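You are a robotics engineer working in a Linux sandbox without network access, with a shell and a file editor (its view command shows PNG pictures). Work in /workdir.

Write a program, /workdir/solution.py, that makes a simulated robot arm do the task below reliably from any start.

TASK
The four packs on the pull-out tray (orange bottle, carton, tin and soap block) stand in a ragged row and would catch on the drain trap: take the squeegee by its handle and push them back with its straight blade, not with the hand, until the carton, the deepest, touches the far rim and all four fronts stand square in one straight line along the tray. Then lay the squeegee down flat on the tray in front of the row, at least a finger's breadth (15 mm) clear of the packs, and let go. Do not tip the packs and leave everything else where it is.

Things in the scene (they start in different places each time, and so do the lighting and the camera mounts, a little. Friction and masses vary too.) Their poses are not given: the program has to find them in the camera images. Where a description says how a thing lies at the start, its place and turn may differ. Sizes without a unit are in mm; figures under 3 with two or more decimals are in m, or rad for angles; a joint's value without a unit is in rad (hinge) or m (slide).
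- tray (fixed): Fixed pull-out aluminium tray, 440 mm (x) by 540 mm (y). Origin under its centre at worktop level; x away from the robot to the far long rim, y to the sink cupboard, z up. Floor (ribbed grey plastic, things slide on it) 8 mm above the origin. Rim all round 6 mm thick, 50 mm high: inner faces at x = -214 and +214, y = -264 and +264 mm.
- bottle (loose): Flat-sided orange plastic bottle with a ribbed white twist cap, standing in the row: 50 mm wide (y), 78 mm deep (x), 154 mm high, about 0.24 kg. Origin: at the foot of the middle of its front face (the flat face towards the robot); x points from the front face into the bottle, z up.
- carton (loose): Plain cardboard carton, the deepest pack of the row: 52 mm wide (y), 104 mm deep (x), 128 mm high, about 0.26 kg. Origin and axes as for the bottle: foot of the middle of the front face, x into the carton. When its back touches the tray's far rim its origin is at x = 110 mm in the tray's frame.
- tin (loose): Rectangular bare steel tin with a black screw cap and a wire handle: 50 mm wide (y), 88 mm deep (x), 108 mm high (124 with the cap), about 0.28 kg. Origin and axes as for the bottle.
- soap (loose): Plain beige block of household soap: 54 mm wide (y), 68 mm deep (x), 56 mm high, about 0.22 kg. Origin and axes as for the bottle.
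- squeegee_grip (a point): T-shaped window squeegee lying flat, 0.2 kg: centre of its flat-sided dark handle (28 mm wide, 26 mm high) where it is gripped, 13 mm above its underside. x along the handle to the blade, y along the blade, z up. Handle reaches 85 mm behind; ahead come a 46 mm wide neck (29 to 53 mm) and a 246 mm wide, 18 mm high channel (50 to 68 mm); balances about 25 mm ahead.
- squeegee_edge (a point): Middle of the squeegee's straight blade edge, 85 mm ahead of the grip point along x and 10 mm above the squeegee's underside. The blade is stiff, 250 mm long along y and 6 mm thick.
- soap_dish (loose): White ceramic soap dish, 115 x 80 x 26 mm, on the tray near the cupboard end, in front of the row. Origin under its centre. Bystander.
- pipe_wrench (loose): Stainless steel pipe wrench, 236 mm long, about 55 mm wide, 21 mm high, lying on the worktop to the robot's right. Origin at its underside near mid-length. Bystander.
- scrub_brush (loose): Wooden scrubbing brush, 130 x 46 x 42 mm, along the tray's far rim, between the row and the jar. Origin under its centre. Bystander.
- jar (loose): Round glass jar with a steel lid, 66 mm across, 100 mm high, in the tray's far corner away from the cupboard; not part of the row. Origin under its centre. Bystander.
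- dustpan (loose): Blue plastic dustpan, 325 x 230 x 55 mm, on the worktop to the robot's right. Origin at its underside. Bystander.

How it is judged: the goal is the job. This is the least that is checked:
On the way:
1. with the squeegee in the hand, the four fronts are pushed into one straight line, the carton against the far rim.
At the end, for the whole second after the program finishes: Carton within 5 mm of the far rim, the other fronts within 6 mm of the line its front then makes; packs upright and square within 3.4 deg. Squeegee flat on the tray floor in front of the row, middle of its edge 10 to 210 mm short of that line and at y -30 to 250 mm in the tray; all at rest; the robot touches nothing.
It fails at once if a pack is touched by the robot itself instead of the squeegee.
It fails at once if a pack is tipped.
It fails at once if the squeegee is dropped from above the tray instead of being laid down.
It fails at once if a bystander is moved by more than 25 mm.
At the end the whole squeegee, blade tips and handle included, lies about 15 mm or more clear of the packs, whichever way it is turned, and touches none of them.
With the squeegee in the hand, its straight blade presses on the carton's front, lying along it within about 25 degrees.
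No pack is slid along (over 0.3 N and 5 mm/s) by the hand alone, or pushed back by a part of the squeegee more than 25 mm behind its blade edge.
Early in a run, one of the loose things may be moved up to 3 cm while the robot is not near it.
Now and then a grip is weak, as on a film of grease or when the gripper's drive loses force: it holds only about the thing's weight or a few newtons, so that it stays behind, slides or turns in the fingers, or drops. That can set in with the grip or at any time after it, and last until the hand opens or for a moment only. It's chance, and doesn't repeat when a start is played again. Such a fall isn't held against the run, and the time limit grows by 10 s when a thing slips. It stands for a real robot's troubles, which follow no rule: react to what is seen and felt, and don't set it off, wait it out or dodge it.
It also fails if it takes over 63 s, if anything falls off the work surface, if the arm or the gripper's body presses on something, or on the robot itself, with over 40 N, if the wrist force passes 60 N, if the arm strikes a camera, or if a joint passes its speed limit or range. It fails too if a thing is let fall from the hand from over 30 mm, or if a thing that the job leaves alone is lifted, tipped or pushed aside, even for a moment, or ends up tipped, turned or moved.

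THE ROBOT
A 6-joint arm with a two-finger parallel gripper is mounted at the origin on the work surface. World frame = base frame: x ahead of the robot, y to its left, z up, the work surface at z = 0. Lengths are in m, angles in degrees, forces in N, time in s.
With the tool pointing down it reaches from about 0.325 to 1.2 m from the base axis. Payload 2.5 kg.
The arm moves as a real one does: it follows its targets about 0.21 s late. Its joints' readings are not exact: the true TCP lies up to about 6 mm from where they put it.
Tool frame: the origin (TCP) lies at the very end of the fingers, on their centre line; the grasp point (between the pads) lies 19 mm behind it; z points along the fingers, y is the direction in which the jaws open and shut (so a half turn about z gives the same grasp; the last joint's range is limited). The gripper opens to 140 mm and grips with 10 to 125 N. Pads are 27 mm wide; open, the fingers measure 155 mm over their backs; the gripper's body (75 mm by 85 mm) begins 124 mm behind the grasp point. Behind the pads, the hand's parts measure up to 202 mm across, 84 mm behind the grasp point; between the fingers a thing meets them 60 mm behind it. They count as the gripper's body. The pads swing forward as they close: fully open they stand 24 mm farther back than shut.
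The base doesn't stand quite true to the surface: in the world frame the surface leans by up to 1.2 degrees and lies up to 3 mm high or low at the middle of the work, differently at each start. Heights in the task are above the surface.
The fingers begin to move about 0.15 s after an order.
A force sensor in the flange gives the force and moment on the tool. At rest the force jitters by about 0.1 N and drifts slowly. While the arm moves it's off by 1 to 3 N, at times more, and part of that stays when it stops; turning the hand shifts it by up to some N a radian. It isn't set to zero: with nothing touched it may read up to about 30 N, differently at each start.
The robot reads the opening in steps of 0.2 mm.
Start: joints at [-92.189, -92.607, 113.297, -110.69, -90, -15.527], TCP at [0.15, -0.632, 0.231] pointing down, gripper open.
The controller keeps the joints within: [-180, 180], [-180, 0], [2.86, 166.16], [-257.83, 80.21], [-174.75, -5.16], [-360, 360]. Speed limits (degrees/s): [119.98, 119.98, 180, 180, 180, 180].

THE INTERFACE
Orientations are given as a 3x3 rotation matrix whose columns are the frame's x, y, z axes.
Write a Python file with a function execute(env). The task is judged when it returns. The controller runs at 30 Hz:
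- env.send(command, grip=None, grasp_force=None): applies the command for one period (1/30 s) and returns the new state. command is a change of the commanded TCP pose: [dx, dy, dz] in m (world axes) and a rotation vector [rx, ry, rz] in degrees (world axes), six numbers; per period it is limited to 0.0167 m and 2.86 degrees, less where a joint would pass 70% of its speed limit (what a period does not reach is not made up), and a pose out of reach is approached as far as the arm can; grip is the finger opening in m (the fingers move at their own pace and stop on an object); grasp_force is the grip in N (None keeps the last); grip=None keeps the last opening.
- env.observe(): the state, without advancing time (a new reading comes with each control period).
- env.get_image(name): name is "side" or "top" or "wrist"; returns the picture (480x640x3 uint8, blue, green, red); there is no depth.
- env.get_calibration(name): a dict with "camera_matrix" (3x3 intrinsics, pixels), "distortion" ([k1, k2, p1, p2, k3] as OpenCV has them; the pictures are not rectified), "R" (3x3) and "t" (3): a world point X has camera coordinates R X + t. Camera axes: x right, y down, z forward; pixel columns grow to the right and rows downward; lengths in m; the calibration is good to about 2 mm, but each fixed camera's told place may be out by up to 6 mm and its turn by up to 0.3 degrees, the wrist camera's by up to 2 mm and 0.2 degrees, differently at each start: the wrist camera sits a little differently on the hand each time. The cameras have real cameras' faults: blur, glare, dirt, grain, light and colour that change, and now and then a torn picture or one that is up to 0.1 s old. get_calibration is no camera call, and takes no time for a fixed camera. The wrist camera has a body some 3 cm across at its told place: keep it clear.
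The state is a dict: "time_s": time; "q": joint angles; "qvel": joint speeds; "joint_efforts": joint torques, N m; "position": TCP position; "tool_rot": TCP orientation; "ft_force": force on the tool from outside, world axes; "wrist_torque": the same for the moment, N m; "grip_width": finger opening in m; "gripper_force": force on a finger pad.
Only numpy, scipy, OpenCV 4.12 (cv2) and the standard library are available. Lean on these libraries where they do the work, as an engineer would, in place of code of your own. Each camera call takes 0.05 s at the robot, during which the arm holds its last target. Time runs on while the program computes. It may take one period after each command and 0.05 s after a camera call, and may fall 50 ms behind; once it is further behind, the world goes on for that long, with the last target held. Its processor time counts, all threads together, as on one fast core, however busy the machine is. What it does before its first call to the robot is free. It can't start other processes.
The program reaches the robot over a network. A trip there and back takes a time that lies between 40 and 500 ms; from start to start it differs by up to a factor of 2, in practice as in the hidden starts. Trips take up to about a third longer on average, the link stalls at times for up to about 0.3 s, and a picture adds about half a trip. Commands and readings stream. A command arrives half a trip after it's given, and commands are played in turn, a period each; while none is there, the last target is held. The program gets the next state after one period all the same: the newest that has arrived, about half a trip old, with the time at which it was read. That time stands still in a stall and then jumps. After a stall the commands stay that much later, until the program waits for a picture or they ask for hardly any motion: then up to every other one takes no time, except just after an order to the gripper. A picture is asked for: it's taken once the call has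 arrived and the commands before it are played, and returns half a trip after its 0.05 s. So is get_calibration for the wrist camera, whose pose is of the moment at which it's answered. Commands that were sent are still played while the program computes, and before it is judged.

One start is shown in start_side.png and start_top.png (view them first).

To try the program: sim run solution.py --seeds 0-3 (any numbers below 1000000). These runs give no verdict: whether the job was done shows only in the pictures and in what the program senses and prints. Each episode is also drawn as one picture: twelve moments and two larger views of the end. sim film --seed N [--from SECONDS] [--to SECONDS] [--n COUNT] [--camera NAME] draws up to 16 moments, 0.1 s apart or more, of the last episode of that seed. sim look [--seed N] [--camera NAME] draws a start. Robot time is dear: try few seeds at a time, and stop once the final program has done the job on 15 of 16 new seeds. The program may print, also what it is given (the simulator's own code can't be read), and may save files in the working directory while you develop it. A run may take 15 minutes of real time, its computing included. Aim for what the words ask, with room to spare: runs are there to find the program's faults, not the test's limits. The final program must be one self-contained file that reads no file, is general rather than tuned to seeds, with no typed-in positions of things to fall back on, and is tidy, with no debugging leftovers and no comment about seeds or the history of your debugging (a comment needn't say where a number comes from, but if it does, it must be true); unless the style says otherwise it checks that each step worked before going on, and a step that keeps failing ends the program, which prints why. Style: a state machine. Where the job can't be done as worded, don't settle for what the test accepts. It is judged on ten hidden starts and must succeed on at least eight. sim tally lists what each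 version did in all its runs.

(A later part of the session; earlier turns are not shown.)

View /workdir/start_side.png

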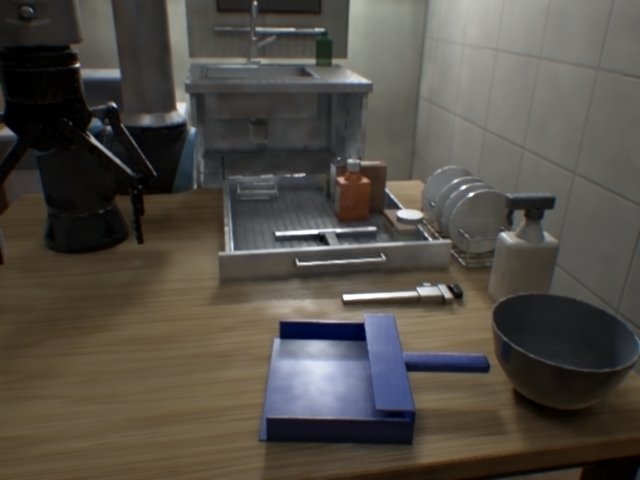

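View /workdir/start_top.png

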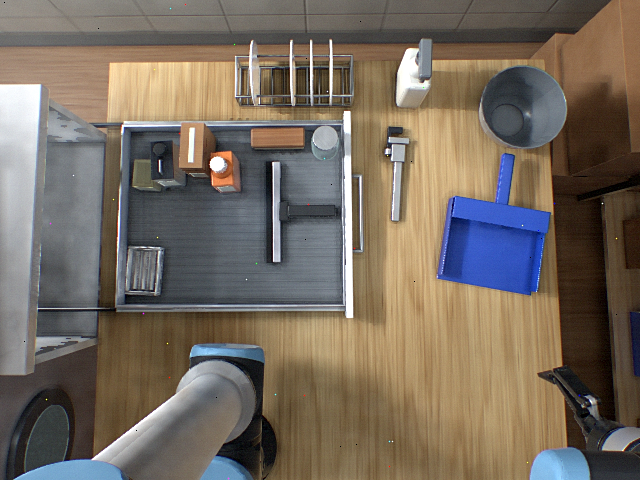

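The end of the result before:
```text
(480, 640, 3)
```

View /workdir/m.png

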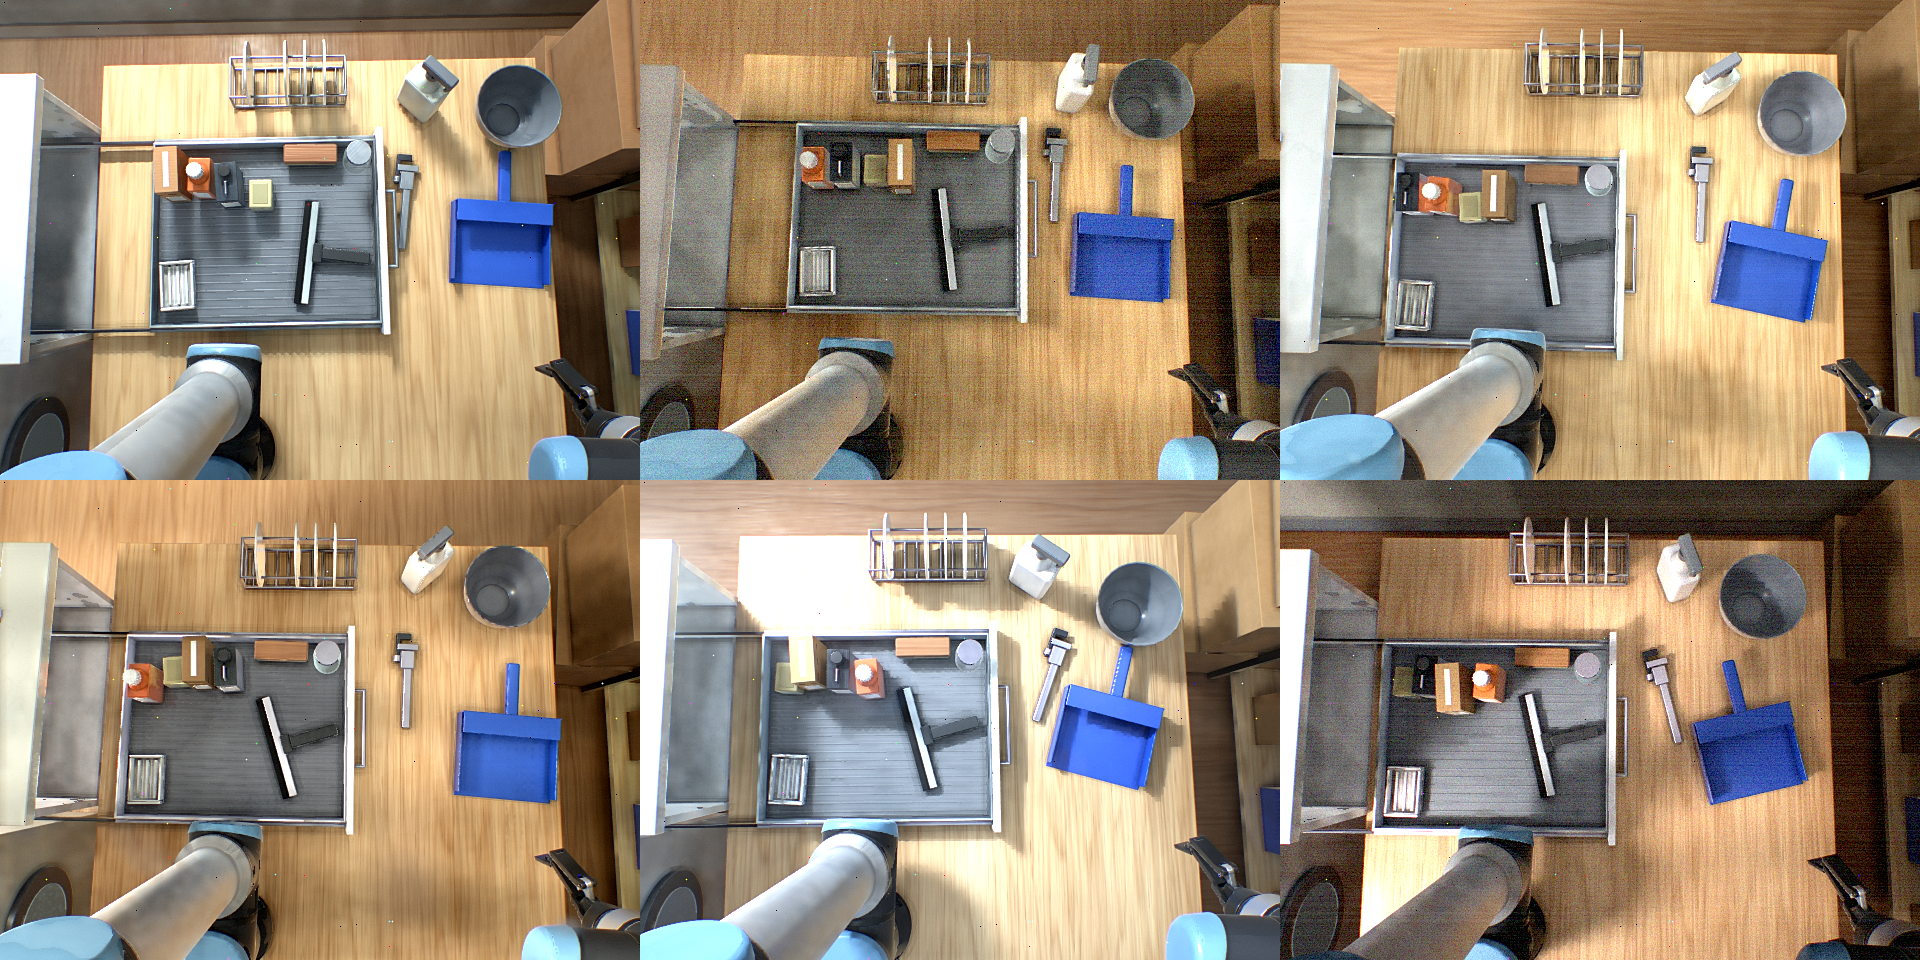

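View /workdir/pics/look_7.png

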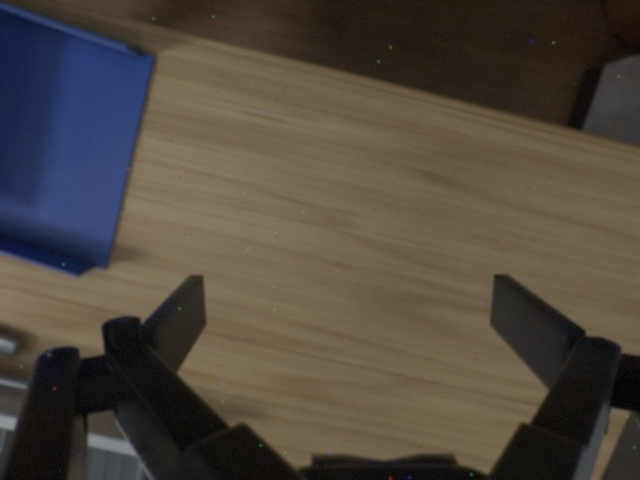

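```bash
cd /workdir; mkdir -p d; cat > probe.py <<'E'
import numpy as np, pickle, time
def execute(env):
    np.set_printoptions(precision=4,suppress=True)
    s=env.observe(); print(s)
    for n in ['top','side','wrist']:
        print(n,env.get_calibration(n), env.observe()['time_s'])
    for i in range(3):
        env.get_image('top'); print(env.observe()['time_s'])
    import os; print(os.getcwd(), [a for a in dir(env) if not a.startswith('_')])
E
sim run probe.py --seeds 1
```

```text
seed 1: ran (1.87 s)
  peaks (forces smoothed over 0.04 s; joint_speed as a share of its limit): {'wrist_N': 0.03, 'joint_speed': 0.0}
  printed:
    {'time_s': 0.0, 'q': array([ -92.1888,  -92.6069,  113.2968, -110.69  ,  -90.0001,  -15.5269]), 'qvel': array([-0.0428,  0.0329, -0.1496, -0.0227,  0.2537,  0.1438]), 'joint_efforts': array([  0.7661, -40.6062, -44.7007,  -4.2892,   0.0481,   0.0189]), 'position': array([ 0.15  , -0.6325,  0.2312]), 'tool_rot': array([[ 0.2307, -0.973 , -0.    ],
           [-0.973 , -0.2307, -0.    ],
           [ 0.    ,  0.    , -1.    ]]), 'ft_force': array([  1.6696, -12.0188,  -5.2736]), 'wrist_torque': array([ 0.038 , -0.0068,  0.0438]), 'gripper_force': 0.0, 'grip_width': 0.14012}
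    top {'camera_matrix': array([[489.59,   0.  , 316.41],
           [  0.  , 489.59, 217.19],
           [  0.  ,   0.  ,   1.  ]]), 'distortion': array([0., 0., 0., 0., 0.]), 'R': array([[-0.0201, -0.9998, -0.0019],
           [-0.9934,  0.0202, -0.1126],
           [ 0.1126, -0.0004, -0.9936]]), 't': array([-0.1833,  0.5382,  1.1494])} 0.0
    side {'camera_matrix': array([[535.51,   0.  , 319.5 ],
           [  0.  , 535.51, 239.5 ],
           [  0.  ,   0.  ,   1.  ]]), 'distortion': array([0., 0., 0., 0., 0.]), 'R': array([[ 0.9745, -0.2205, -0.0416],
           [-0.1277, -0.3925, -0.9108],
           [ 0.1845,  0.8929, -0.4107]]), 't': array([-0.5647,  0.0309,  1.2733])} 0.0
    wrist {'camera_matrix': array([[432.4,   0. , 320.5],
           [  0. , 432.2, 239.9],
           [  0. ,   0. ,   1. ]]), 'distortion': array([-0.028 ,  0.0185,  0.    ,  0.    ,  0.    ]), 'R': array([[-0.9728, -0.2315,  0.001 ],
           [-0.2252,  0.9474,  0.2273],
           [-0.0536,  0.2209, -0.9738]]), 't': array([0.0155, 0.6032, 0.6084])} 0.0417
    0.2167
    0.3667
    0.5417
    /workdir ['MotionError', 'get_calibration', 'get_image', 'observe', 'send']
1 run
```

```bash
cd /workdir; cat > probe.py <<'E'
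import numpy as np, pickle, time, os
from scipy.spatial.transform import Rotation as Ro
def tool(yaw,pitch=0):
    return (Ro.from_euler('z',yaw,degrees=True)*Ro.from_euler('y',-pitch,degrees=True)).as_matrix()@np.diag([1.,-1,-1])
def execute(env):
    np.set_printoptions(precision=4,suppress=True)
    D={}
    s=env.observe(); P=s['position'].copy(); R=s['tool_rot'].copy()
    def snap(k,n):
        im=env.get_image(n); c=env.get_calibration(n); s=env.observe()
        D[k]=(im,c,s)
        if n=='wrist':
            print(k,s['time_s'],s['position']-P,Ro.from_matrix(s['tool_rot']@R.T).as_rotvec(degrees=True),'cam in tool',s['tool_rot'].T@(-c['R'].T@c['t']-s['position']),Ro.from_matrix(c['R']@s['tool_rot']).as_rotvec(degrees=True),s['ft_force'],s['q'])
    def move(p,r,T):
        nonlocal P,R
        n=int(T*30); u=np.linspace(0,1,n+1); w=np.diff(u**3*(10-15*u+6*u*u))
        dp=np.array(p)-P; dr=Ro.from_matrix(r@R.T).as_rotvec(degrees=True)
        for a in w: env.send(np.r_[dp*a,dr*a])
        for i in range(12): env.send(np.zeros(6))
        P=np.array(p);R=r
    snap('top','top'); snap('side','side'); snap('w0','wrist')
    move([0.50,0.0,0.30],tool(0,25),3.0); snap('a','wrist'); snap('top2','top')
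    move([0.50,-0.08,0.30],tool(0,0),1.2); snap('b','wrist')
    move([0.50,-0.22,0.14],tool(90,0),2.2); snap('c','wrist')
    k=len(os.listdir('d')); pickle.dump(D,open(f'd/p{int(abs(D["top"][1]["t"][0])*1e5)}.pkl','wb'))
E
sim run probe.py --seeds 1-5; ls d
```

```text
seed 1: ran (10.39 s)
  peaks (forces smoothed over 0.04 s; joint_speed as a share of its limit): {'wrist_N': 0.75, 'joint_speed': 0.47}
  printed:
    w0 0.5333 [-0.  0.  0.] [0.0001 0.0006 0.0001] cam in tool [ 0.0757 -0.0165 -0.2241] [ 10.3647  10.2667 -89.5314] [  1.4596 -11.7714  -5.4445] [ -92.1887  -92.607   113.2966 -110.6898  -90.0007  -15.5268]
    a 4.2 [-0. -0. -0.] [ 0.0007  0.0012 -0.0015] cam in tool [ 0.0757 -0.0165 -0.2241] [ 10.365   10.2659 -89.5317] [ 0.9932 -5.44   -4.2035] [ -30.0322 -127.7209  136.1967 -120.4588  -77.7895  -27.6502]
    b 6.2 [0. 0. 0.] [ 0.0002 -0.0081 -0.0001] cam in tool [ 0.0757 -0.0165 -0.2241] [ 10.365   10.2662 -89.5316] [ 2.6916 -5.2742 -5.1035] [ -29.1887 -109.7497  119.5854  -99.8426  -89.9958  -29.1885]
    c 9.05 [0. 0. 0.] [ 0.0009 -0.0006 -0.0068] cam in tool [ 0.0757 -0.0165 -0.2241] [ 10.3652  10.2675 -89.5308] [-3.2455 -2.9676 -4.9927] [ -42.323   -99.0522  129.1029 -120.0505  -89.9989 -132.3162]
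seed 2: ran (9.99 s)
  peaks (forces smoothed over 0.04 s; joint_speed as a share of its limit): {'wrist_N': 0.74, 'joint_speed': 0.47}
  printed:
    w0 0.3917 [-0. -0.  0.] [-0.0013 -0.0006 -0.0002] cam in tool [ 0.0757 -0.0165 -0.2241] [ 10.3657  10.267  -89.5314] [ -0.3547  -4.2443 -17.4926] [ -92.1891  -92.6076  113.2962 -110.6894  -90.      -15.5272]
    a 3.975 [-0. -0. -0.] [ 0.0016 -0.0002 -0.0031] cam in tool [ 0.0757 -0.0165 -0.2241] [ 10.3656  10.2665 -89.531 ] [ -1.4488  -2.821  -16.4017] [ -30.0366 -127.7226  136.197  -120.4577  -77.787   -27.6524]
    b 5.8833 [-0.  0. -0.] [ 0.0002 -0.0121  0.0004] cam in tool [ 0.0757 -0.0165 -0.2241] [ 10.3646  10.2667 -89.5324] [ -0.804   -2.6013 -17.204 ] [ -29.1896 -109.7526  119.5882  -99.8461  -89.9939  -29.19  ]
    c 8.6667 [0. 0. 0.] [ 0.0014 -0.0002 -0.0094] cam in tool [ 0.0757 -0.0165 -0.2241] [ 10.3649  10.2673 -89.5316] [ -2.9757  -3.004  -17.6716] [ -42.3235  -99.0524  129.1016 -120.0485  -89.9989 -132.3141]
seed 3: ran (10.02 s)
  peaks (forces smoothed over 0.04 s; joint_speed as a share of its limit): {'wrist_N': 1.08, 'joint_speed': 0.47}
  printed:
    w0 0.4083 [-0.  0.  0.] [-0.      0.0015 -0.0002] cam in tool [ 0.0757 -0.0165 -0.2241] [ 10.3644  10.2669 -89.5316] [5.8333 0.2479 1.0929] [ -92.1889  -92.6072  113.2965 -110.6895  -90.001   -15.5272]
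    a 3.9917 [-0. -0. -0.] [-0.0002  0.0013 -0.0037] cam in tool [ 0.0757 -0.0165 -0.2241] [ 10.3644  10.2668 -89.5313] [ 3.5477  0.0989 -0.8335] [ -30.0344 -127.7218  136.1966 -120.4581  -77.7902  -27.6505]
    b 5.9083 [-0.  0. -0.] [-0.0008 -0.0109 -0.0001] cam in tool [ 0.0757 -0.0165 -0.2241] [ 10.3643  10.2665 -89.5321] [4.745  0.276  0.0976] [ -29.1886 -109.7525  119.5885  -99.8459  -89.9954  -29.1886]
    c 8.7 [-0.  0.  0.] [ 0.0008 -0.0011 -0.0187] cam in tool [ 0.0757 -0.0165 -0.2241] [ 10.3648  10.2674 -89.5307] [ 3.3837 -1.6072 -0.2654] [ -42.3225  -99.0546  129.1029 -120.0486  -89.9987 -132.3038]
seed 4: ran (10.37 s)
  peaks (forces smoothed over 0.04 s; joint_speed as a share of its limit): {'wrist_N': 0.73, 'joint_speed': 0.47}
  printed:
    w0 0.4667 [-0. -0.  0.] [-0.0021  0.0001  0.0002] cam in tool [ 0.0757 -0.0165 -0.2241] [ 10.366   10.2675 -89.5319] [-14.7377  -1.2918  -4.3391] [ -92.1889  -92.6085  113.2968 -110.6897  -90.      -15.5276]
    a 4.2667 [-0. -0. -0.] [ 0.0005  0.0005 -0.001 ] cam in tool [ 0.0757 -0.0165 -0.2241] [ 10.3647  10.2651 -89.5312] [-11.2141  -1.9807  -3.9467] [ -30.0316 -127.72    136.1964 -120.4601  -77.7893  -27.6501]
    b 6.225 [-0.  0.  0.] [-0.0003 -0.0116 -0.0014] cam in tool [ 0.0757 -0.0165 -0.2241] [ 10.3652  10.2668 -89.5307] [-9.8282 -1.918  -4.2842] [ -29.1901 -109.7522  119.5876  -99.8457  -89.9946  -29.1887]
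    c 9.0417 [-0.  0.  0.] [ 0.002   0.0005 -0.0078] cam in tool [ 0.0757 -0.0165 -0.2241] [ 10.3664  10.2667 -89.532 ] [-8.4512  1.3435 -4.1243] [ -42.3236  -99.0521  129.1029 -120.0491  -89.9988 -132.3158]
seed 5: ran (10.54 s)
  peaks (forces smoothed over 0.04 s; joint_speed as a share of its limit): {'wrist_N': 1.33, 'joint_speed': 0.47}
  printed:
    w0 0.5917 [-0.  0. -0.] [ 0.0012  0.0006 -0.0013] cam in tool [ 0.0757 -0.0165 -0.2241] [ 10.3647  10.2663 -89.5312] [  2.5249 -14.2257  -3.0024] [ -92.1891  -92.6069  113.2972 -110.6901  -90.0006  -15.527 ]
    a 4.2667 [-0. -0. -0.] [ 0.0019  0.0015 -0.0027] cam in tool [ 0.0757 -0.0165 -0.2241] [ 10.366   10.2659 -89.5318] [ -1.3414 -18.2914  -4.3906] [ -30.0328 -127.7197  136.1959 -120.4584  -77.7888  -27.6494]
    b 6.325 [-0.  0.  0.] [-0.0011 -0.0062 -0.0007] cam in tool [ 0.0757 -0.0165 -0.2241] [ 10.3644  10.2679 -89.5318] [  1.3153 -16.8155  -2.8557] [ -29.1882 -109.7488  119.5842  -99.8414  -89.9979  -29.1874]
    c 9.2 [-0.  0.  0.] [-0.0006  0.0004 -0.0072] cam in tool [ 0.0757 -0.0165 -0.2241] [ 10.3654  10.2663 -89.5312] [  4.2409 -20.04    -2.4675] [ -42.3228  -99.0525  129.1041 -120.0518  -90.0007 -132.3156]
seed 1 drawn, picture: /workdir/pics/film_6_1.png
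seed 2 drawn, picture: /workdir/pics/film_6_2.png
seed 3 drawn, picture: /workdir/pics/film_6_3.png
seed 4 drawn, picture: /workdir/pics/film_6_4.png
seed 5 drawn, picture: /workdir/pics/film_6_5.png
5 run
p18333.pkl
p19484.pkl
p19539.pkl
p19721.pkl
p21580.pkl
```

```bash
cd /workdir; python3 -c "
import cv2,numpy as np,pickle,glob
rows=[]
for f in sorted(glob.glob('d/p*.pkl')):
    D=pickle.load(open(f,'rb')); rows.append(np.hstack([D[k][0] for k in 'abc'])); print(D['top'][1]['R'][0],D['top'][1]['t'])
cv2.imwrite('m.png',np.vstack(rows[:3]));cv2.imwrite('m2.png',np.vstack(rows[3:]))"
```

View /workdir/m.png

View /workdir/m2.png

```text
[-0.02007564 -0.99979673 -0.00186177] [-0.183336    0.53823776  1.14936827]
[ 0.02353834 -0.99963596 -0.0131867 ] [-0.19484704  0.51267302  1.15296181]
[ 0.01180452 -0.99987151 -0.0108454 ] [-0.19539388  0.53698625  1.15428061]
[-1.61433858e-02 -9.99869686e-01 -4.13951527e-05] [-0.19721036  0.52952867  1.13718187]
[ 0.01445633 -0.99981308  0.01283795] [-0.21580721  0.53653283  1.14267227]
```

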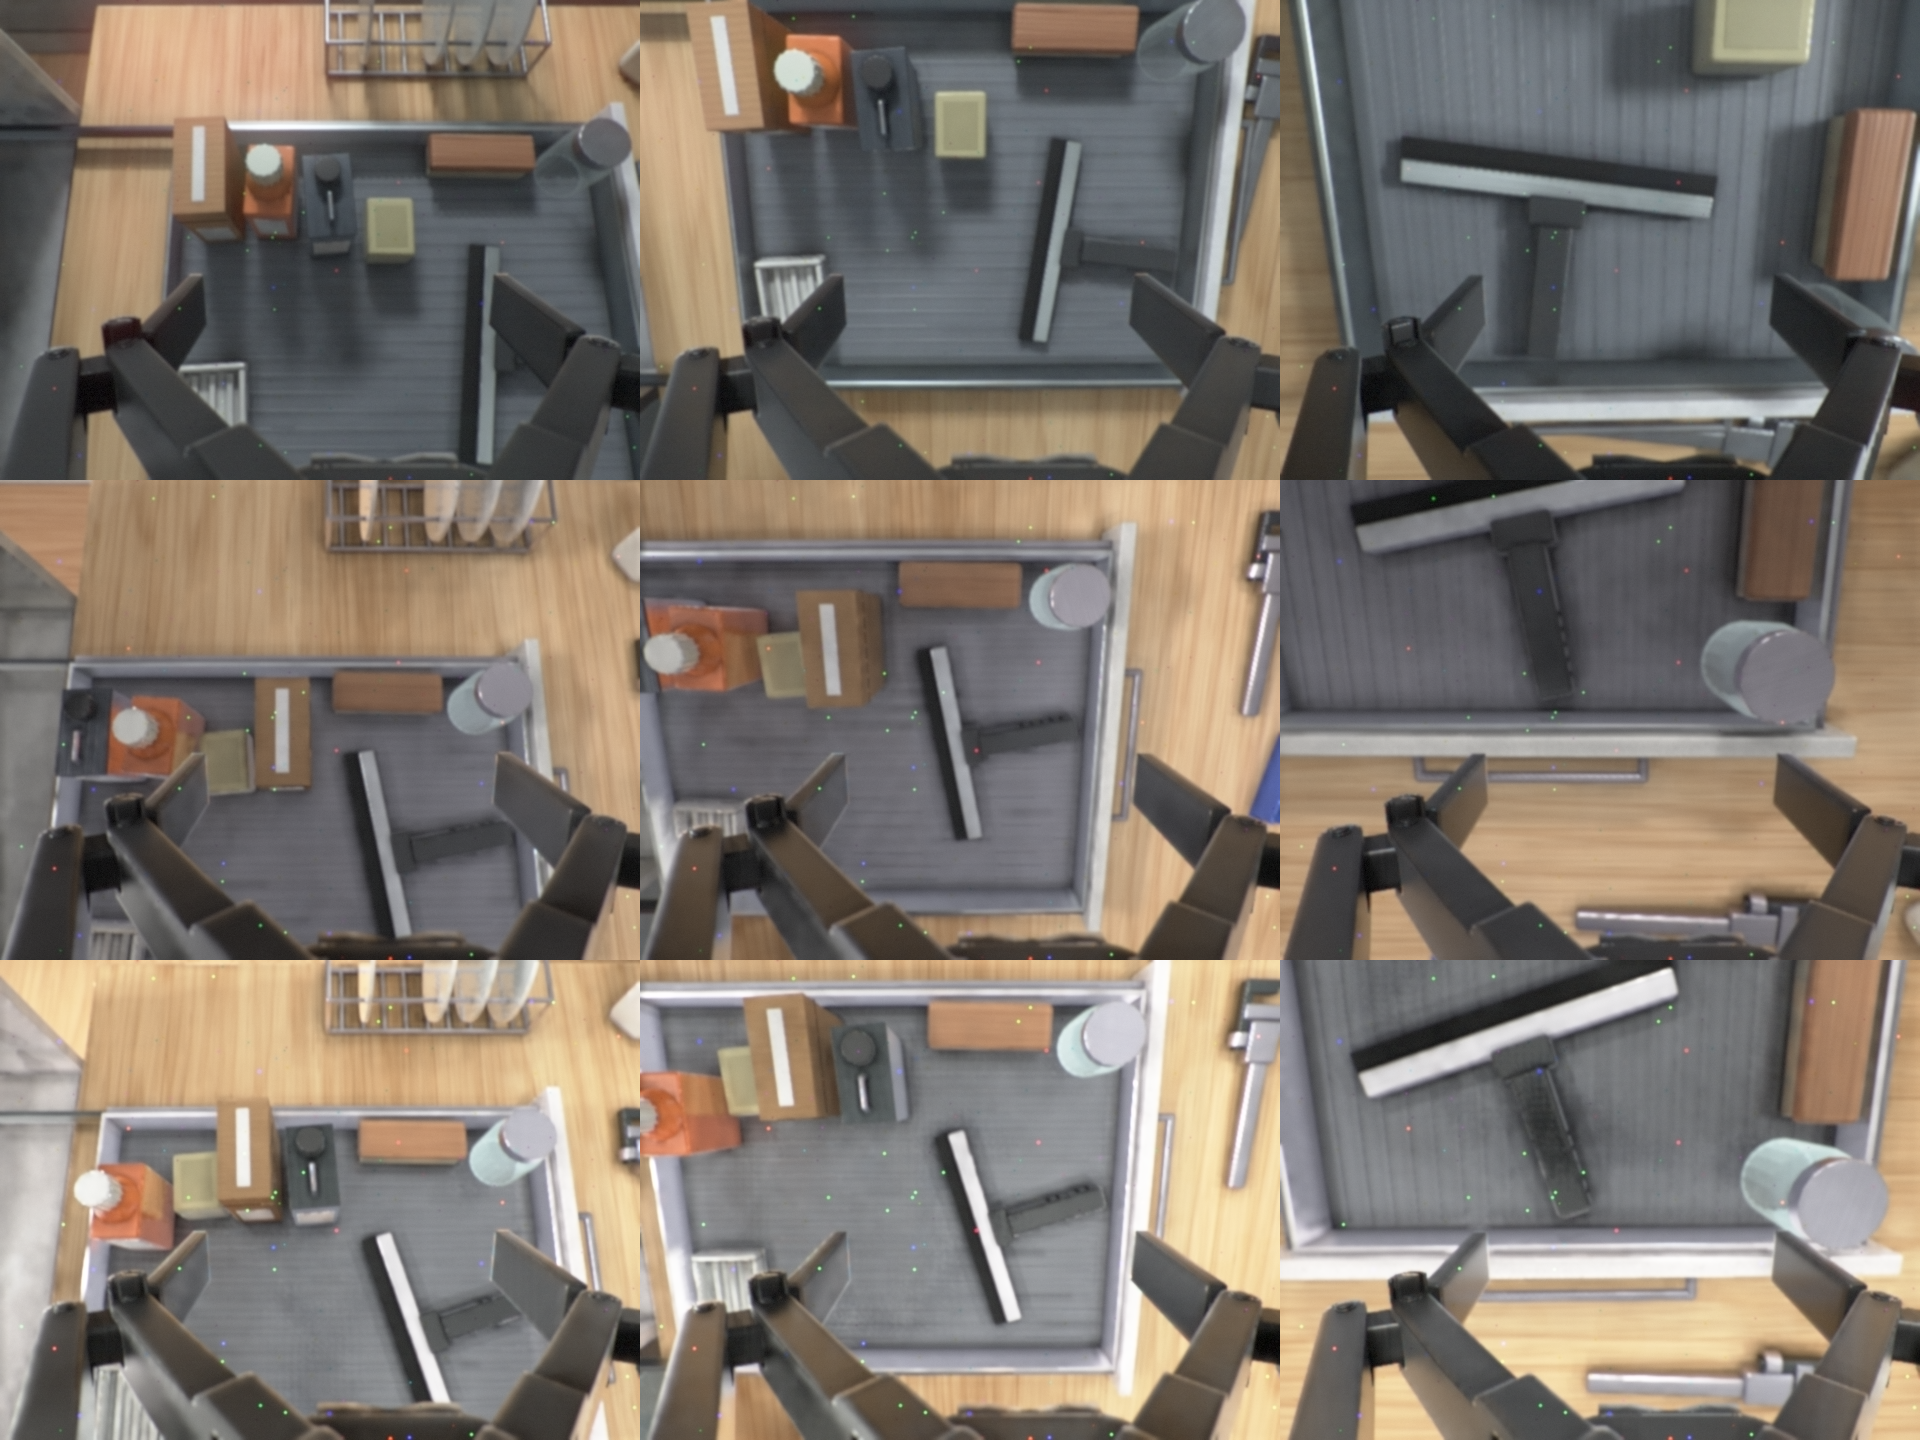

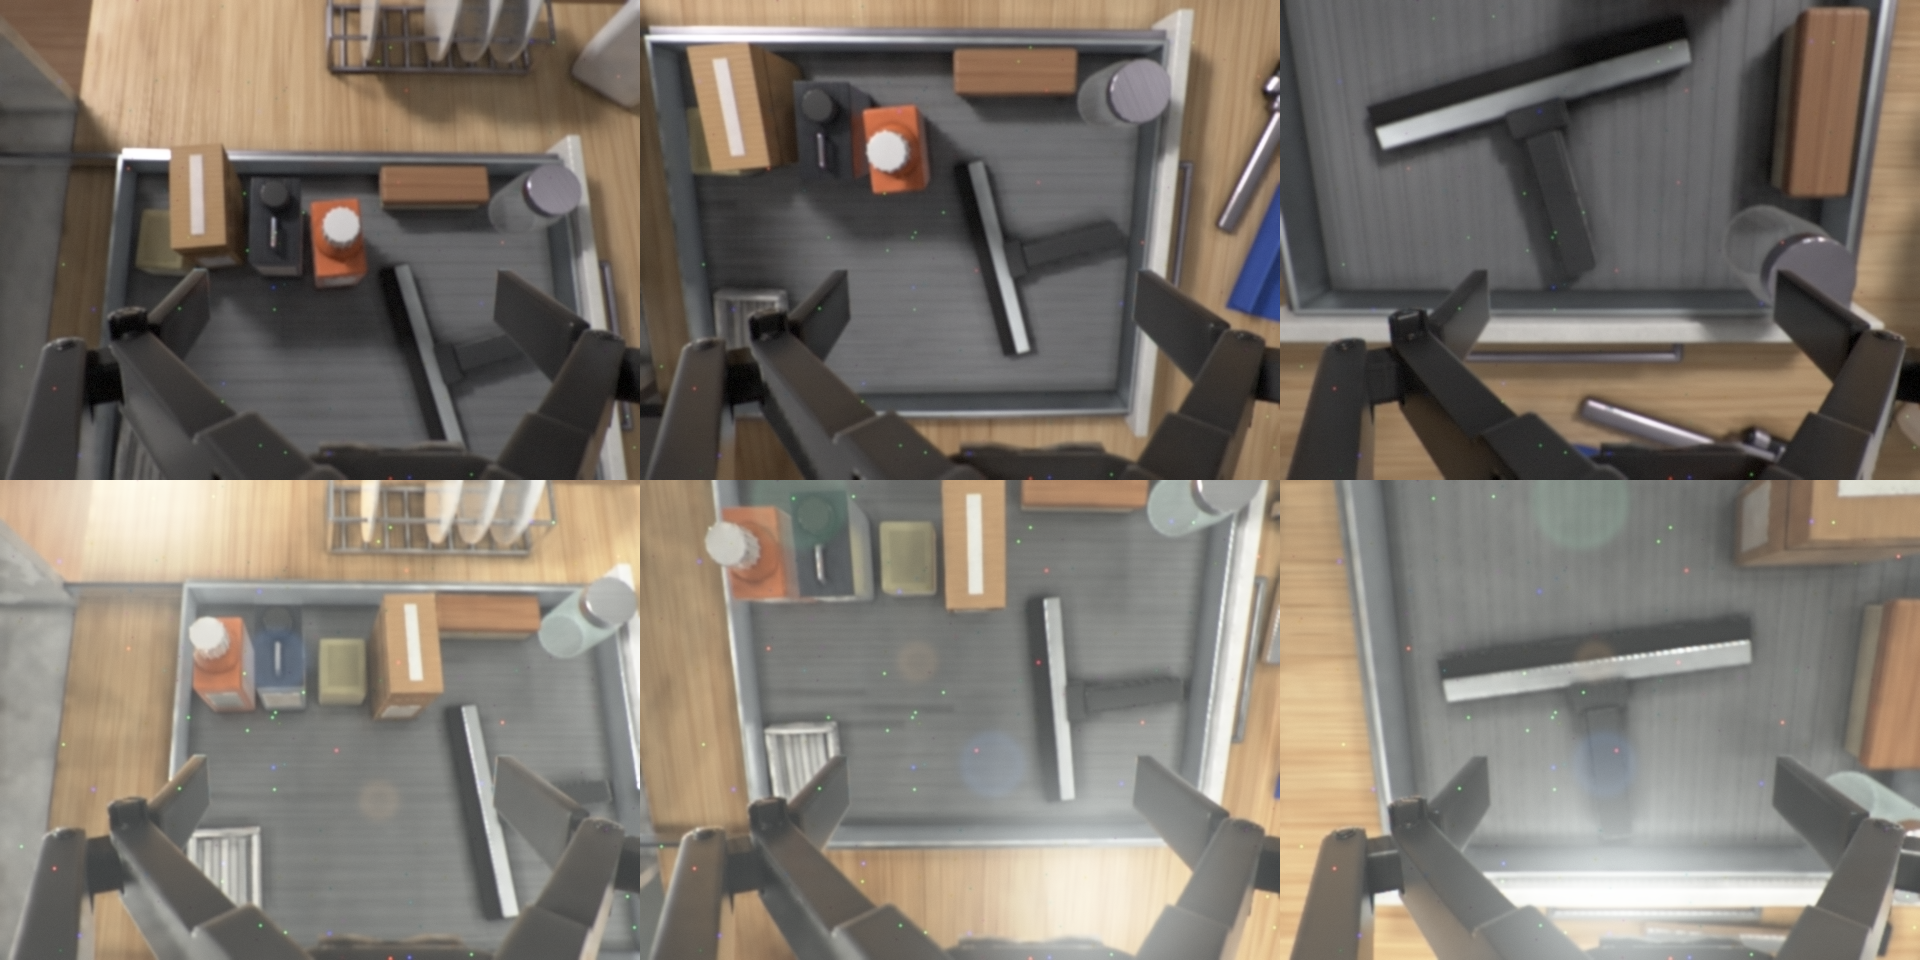

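```bash
cd /workdir; python3 -c "
import cv2,numpy as np,pickle,glob
F=sorted(glob.glob('d/p*.pkl'));D=[pickle.load(open(f,'rb')) for f in F]
z=lambda im,x,y:cv2.resize(im[y:y+150,x:x+213],None,fx=3,fy=3,interpolation=cv2.INTER_CUBIC)
a=[z(D[3]['b'][0],0,10),z(D[3]['b'][0],400,0),z(D[3]['b'][0],380,300),z(D[2]['b'][0],400,0),z(D[2]['a'][0],60,120),z(D[2]['a'][0],180,120),z(D[1]['c'][0],60,0),z(D[4]['c'][0],280,110),z(D[4]['a'][0],170,90)]
cv2.imwrite('m.png',np.vstack([np.hstack(a[i:i+3]) for i in (0,3,6)]))"
```

View /workdir/m.png

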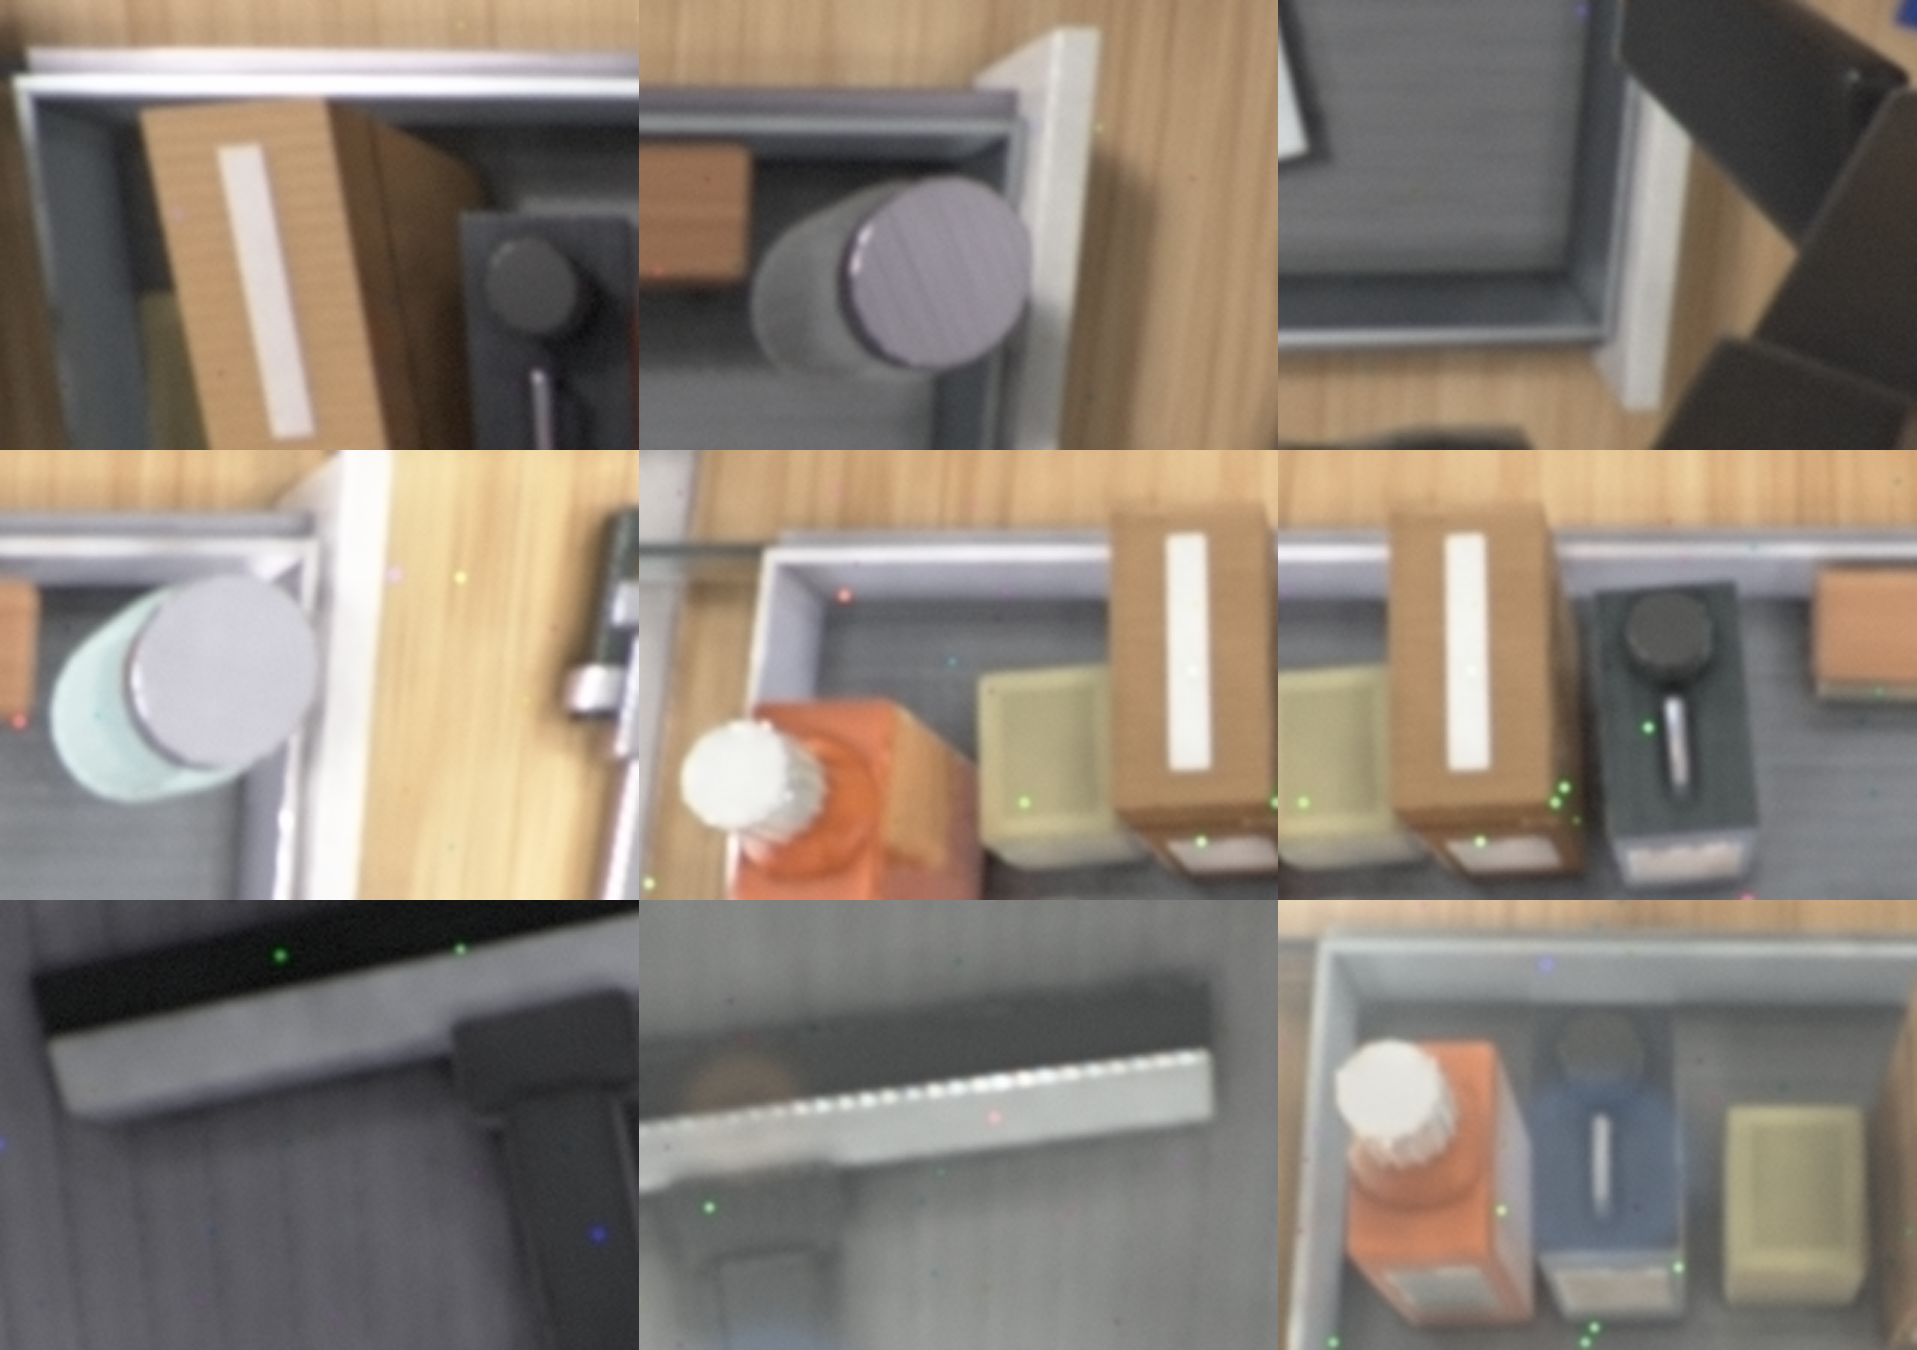

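```bash
cd /workdir; cat > vis.py <<'E'
import cv2
import numpy as np
from scipy.optimize import least_squares
from scipy.spatial.transform import Rotation

MM = 1e-3


# ---------------------------------------------------------------- geometry

def pose(x=0.0, y=0.0, z=0.0, yaw=0.0, pitch=0.0, roll=0.0):
    """4x4 transform from a position (m) and yaw, pitch, roll (degrees)."""
    T = np.eye(4)
    T[:3, :3] = Rotation.from_euler("ZYX", [yaw, pitch, roll], degrees=True).as_matrix()
    T[:3, 3] = x, y, z
    return T


def coords(T):
    """The inverse of pose(): x, y, z, yaw, pitch, roll."""
    return np.r_[T[:3, 3], Rotation.from_matrix(T[:3, :3]).as_euler("ZYX", degrees=True)]


def apply(T, points):
    return points @ T[:3, :3].T + T[:3, 3]


inv = np.linalg.inv


# ------------------------------------------------------------------ vision

class View:
    """A picture, undistorted and in log brightness, with the pose of its camera."""

    def __init__(self, image, calibration, camera_from_world, hidden=None):
        self.K = np.asarray(calibration["camera_matrix"], float)
        self.camera_from_world = camera_from_world
        image = cv2.medianBlur(image, 3)
        if np.any(calibration["distortion"]):
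            image = cv2.undistort(image, self.K, np.asarray(calibration["distortion"], float))
        self.image = image
        self.log = np.log(image.astype(np.float32) + 20)
        self.valid = np.zeros(image.shape[:2], np.uint8)
        self.valid[4:-4, 4:-4] = 1
        for outline in hidden or []:
            cv2.fillPoly(self.valid, [np.int32(outline)], 0)

    def project(self, frame, points):
        p = apply(self.camera_from_world @ frame, points) @ self.K.T
        return p[..., :2] / p[..., 2:]

    def plan(self, frame, z, corner, shape, step):
        """The plane at height z of a frame as a map (rows y, columns x), and where it is seen."""
        P = self.K @ (self.camera_from_world @ frame)[:3]
        H = P @ np.array([[step, 0, corner[0]], [0, step, corner[1]], [0, 0, z], [0, 0, 1]])
        pixels_per_cell = step * self.K[0, 0] / abs(H[2] @ [shape[0] / 2, shape[1] / 2, 1])
        smooth = cv2.GaussianBlur(self.log, (0, 0), max(0.5, 0.5 * pixels_per_cell))
        flags = cv2.WARP_INVERSE_MAP | cv2.INTER_LINEAR
        return (cv2.warpPerspective(smooth, H, shape, flags=flags, borderMode=cv2.BORDER_REPLICATE),
                cv2.warpPerspective(self.valid, H, shape, flags=flags))


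def edge(x0, y0, x1, y1, z, polarity=0, weight=1.0):
    """A level edge, in mm. Polarity +1: brighter on its left, -1: on its right, 0: unknown."""
    return np.array([x0, y0, z]) * MM, np.array([x1, y1, z]) * MM, polarity, weight


def rectangle(x0, x1, y0, y1, z, polarity=0, weight=1.0):
    """Four edges, with the inside on their left."""
    c = [(x0, y0), (x1, y0), (x1, y1), (x0, y1)]
    return [edge(*c[i], *c[(i + 1) % 4], z, polarity, weight) for i in range(4)]


def edge_points(a, b, spacing):
    n = max(2, int(round(np.linalg.norm(b - a) / spacing)))
    return a + np.outer((np.arange(n) + 0.5) / n, b - a)


def edge_strength(slope, polarity):
    """Strength of an edge from the slopes of the three colours across it."""
    if polarity:
        return slope @ np.full(3, polarity / 3, np.float32)
    return np.sqrt((slope * slope) @ np.full(3, 1 / 3, np.float32))


def search(view, frame, model, x_range, y_range, yaws, step, spacing, soft=0.05):
    """Edge support (up to 1) of a model at each yaw, y and x of a grid; also the grid's xs and ys."""
    xs, ys = (np.arange(lo, hi + step / 2, step) for lo, hi in (x_range, y_range))
    pad = int(max(np.hypot(*p[:2]) for e in model for p in e[:2]) / step) + 2
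    corner, shape = (xs[0] - pad * step, ys[0] - pad * step), (len(xs) + 2 * pad, len(ys) + 2 * pad)
    slopes = {}
    for z in {e[0][2] for e in model}:
        plan, seen = view.plan(frame, z, corner, shape, step)
        slopes[z] = [cv2.Sobel(plan, -1, dx, 1 - dx, scale=1 / 8) * seen[..., None] for dx in (1, 0)]
    samples = [edge_points(a, b, spacing) for a, b, _, _ in model]
    score = np.zeros((len(yaws), len(ys), len(xs)), np.float32)
    for layer, yaw in zip(score, yaws):
        turn = pose(yaw=yaw)[:2, :2]
        for (a, b, polarity, weight), points in zip(model, samples):
            along = turn @ (b - a)[:2] / np.linalg.norm(b - a)
            cells = np.rint(points[:, :2] @ turn.T / step).astype(int) + pad
            (c0, r0), (c1, r1) = cells.min(0), cells.max(0) + (len(xs), len(ys))
            gx, gy = (g[r0:r1, c0:c1] for g in slopes[a[2]])
            strength = edge_strength(cv2.addWeighted(gx, -along[1], gy, along[0], 0), polarity)
            support = weight * strength / (np.abs(strength) + soft)
            for c, r in cells - (c0, r0):
                layer += support[r:r + len(ys), c:c + len(xs)]
    return score / sum(e[3] * len(p) for e, p in zip(model, samples)), xs, ys


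def best_of(score, xs, ys, yaws):
    k, j, i = np.unravel_index(score.argmax(), score.shape)
    return xs[i], ys[j], yaws[k], float(score[k, j, i])


def refine(view, start, model, freedom, spacing, reaches=(4, 2.5, 2), faint=0.012):
    """Fit a model's edges to the picture. `freedom` is the prior spread of x, y, z, yaw, pitch and
    roll about `start` (0 holds one fixed). Returns the pose and the share of visible edges found."""
    pieces = [(p, (b - a) / np.linalg.norm(b - a), polarity, weight)
              for a, b, polarity, weight in model for p in edge_points(a, b, spacing)]
    points, along, polarity, weight = map(np.array, zip(*pieces))
    left = np.cross([0, 0, 1], along)
    freedom = np.asarray(freedom, float)
    free = np.flatnonzero(freedom)

    def placed(v):
        change = np.zeros(6)
        change[free] = v * freedom[free]
        return start @ pose(*change)

    v = np.zeros(len(free))
    for reach in reaches:
        T = placed(v)
        centre = view.project(T, points)
        tangent = view.project(T, points + along * 0.35 * spacing) - centre
        normal = tangent[:, ::-1] * [1, -1] / np.linalg.norm(tangent, axis=1, keepdims=True)
        normal *= np.sign(np.sum(normal * (view.project(T, points + left * MM) - centre), 1))[:, None]
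        offsets = np.arange(-reach - 1.5, reach + 1.6, 0.5)
        grid = np.float32(centre[:, None, None] + offsets[:, None, None] * normal[:, None, None]
                          + np.linspace(-1, 1, 7)[:, None] * tangent[:, None, None]).reshape(len(points), -1, 2)
        seen = cv2.remap(view.valid, grid, None, cv2.INTER_NEAREST).all(1)
        profile = cv2.remap(view.log, grid, None, cv2.INTER_LINEAR).reshape(len(points), -1, 7, 3).mean(2)
        slope, offsets = (profile[:, 4:] - profile[:, :-4]) / 2, offsets[2:-2]
        strength = np.where(polarity[:, None] == 0, edge_strength(slope, 0),
                            edge_strength(slope, 1) * polarity[:, None])
        before, middle, after = strength[:, :-2], strength[:, 1:-1], strength[:, 2:]
        peaks = np.where((middle >= before) & (middle > after), middle, 0)
        k = (peaks * np.exp(-(offsets[1:-1] / reach) ** 2)).argmax(1)
        before, middle, after, peaks = (a[np.arange(len(k)), k] for a in (before, middle, after, peaks))
        found = seen & (peaks > faint)
        shift = offsets[1:-1][k] + 0.25 * (after - before) / np.maximum(2 * middle - before - after, 1e-6)
        target = centre + normal * np.where(found, shift, 0)[:, None]
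        trust = found * np.sqrt(weight * np.abs(peaks) / (np.abs(peaks) + 3 * faint))

        def misfit(v):
            return np.sum((view.project(placed(v), points) - target) * normal, 1)

        v = least_squares(lambda v: np.r_[trust * misfit(v), 0.5 * v], v, loss="cauchy", f_scale=0.7,
                          max_nfev=8, diff_step=None).x
    agreeing = found & (np.abs(misfit(v)) < 1.2)
    view.dbg = (target, found, agreeing, misfit(v), points)
    return placed(v), weight[agreeing].sum() / max(weight[seen].sum(), weight.sum() / 3)
E
cat > t1.py <<'E'
from vis import *
import pickle,glob,time
np.set_printoptions(precision=4,suppress=True,linewidth=200)
def cw(c):
    T=np.eye(4);T[:3,:3]=c['R'];T[:3,3]=c['t'];return T
TRAY=rectangle(-214,214,-264,264,50,-1)+[edge(-220,270,220,270,50)]
def draw(v,T,model,im,s=1,col=(0,255,0)):
    for a,b,_,_ in model:
        p=(v.project(T,np.array([a,b]))+.5)*s-.5; cv2.line(im,tuple(np.int32(p[0]*16)),tuple(np.int32(p[1]*16)),col,1,cv2.LINE_AA,4)
if __name__=='__main__':
  out=[]
  for f in sorted(glob.glob('d/p*.pkl')):
    D=pickle.load(open(f,'rb')); im,c,s=D['top']; t=time.time()
    v=View(im,c,cw(c)); yaws=np.arange(-8,8.1,1)
    x,y,a,sc=best_of(*search(v,np.eye(4),TRAY,(.35,.75),(-.25,.15),yaws,.003,.03),yaws)
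    T,q=refine(v,pose(x,y,0,a),TRAY,[.01,.01,0,2,0,0],.03); print(x,y,a,sc,coords(T),q,time.time()-t)
    im,c,s=D['b']; w=View(im,c,cw(c))
    T2,q=refine(w,T,TRAY,[.01,.01,.005,1,1,1],.03,(8,4,2,2)); print('   ',coords(T2),q)
    a=cv2.resize(v.image,None,fx=2,fy=2);draw(v,T,TRAY,a,2);b=w.image.copy();draw(w,T2,TRAY+rectangle(-214,214,-264,264,8),b)
    out.append(np.vstack([a[200:720,200:840],b]))
  cv2.imwrite('m.png',np.hstack(out[:3]));cv2.imwrite('m2.png',np.hstack(out[3:]))
E
python3 t1.py
```

View /workdir/m.png

```text
0.5030000000000001 -0.07599999999999985 0.0 0.7622283101081848 [ 0.5034 -0.0766  0.      0.0768  0.      0.    ] 0.8354430379746836 0.0744779109954834
    [ 0.5072 -0.0748  0.0027  0.3967  1.4373 -0.4665] 0.7068965517241379
0.43400000000000005 0.029000000000000248 0.0 0.5906499624252319 [0.4329 0.0348 0.     0.1724 0.     0.    ] 0.7088607594936709 0.06398510932922363
    [ 0.4365  0.038   0.002   0.0132 -0.7674 -0.2407] 0.6842105263157895
0.4670000000000001 0.0050000000000002265 0.0 0.7362327575683594 [ 0.4685  0.0071  0.     -0.4932  0.      0.    ] 0.810126582278481 0.06555700302124023
    [ 0.4643  0.0111  0.0061  0.1928 -3.22   -0.1217] 0.5384615384615384
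0.4610000000000001 -0.015999999999999792 0.0 0.7154377698898315 [ 0.4621 -0.0148  0.     -0.2177  0.      0.    ] 0.8987341772151899 0.0587306022644043
    [ 0.4583 -0.0156  0.0013 -0.1415 -1.7355  1.2643] 0.5657894736842105
0.5420000000000001 -0.08499999999999985 0.0 0.73057621717453 [ 0.5414 -0.085   0.      0.0258  0.      0.    ] 0.9620253164556962 0.06534743309020996
    [ 0.5467 -0.08   -0.0041  0.1082  0.1858 -0.2161] 0.7636363636363637
```

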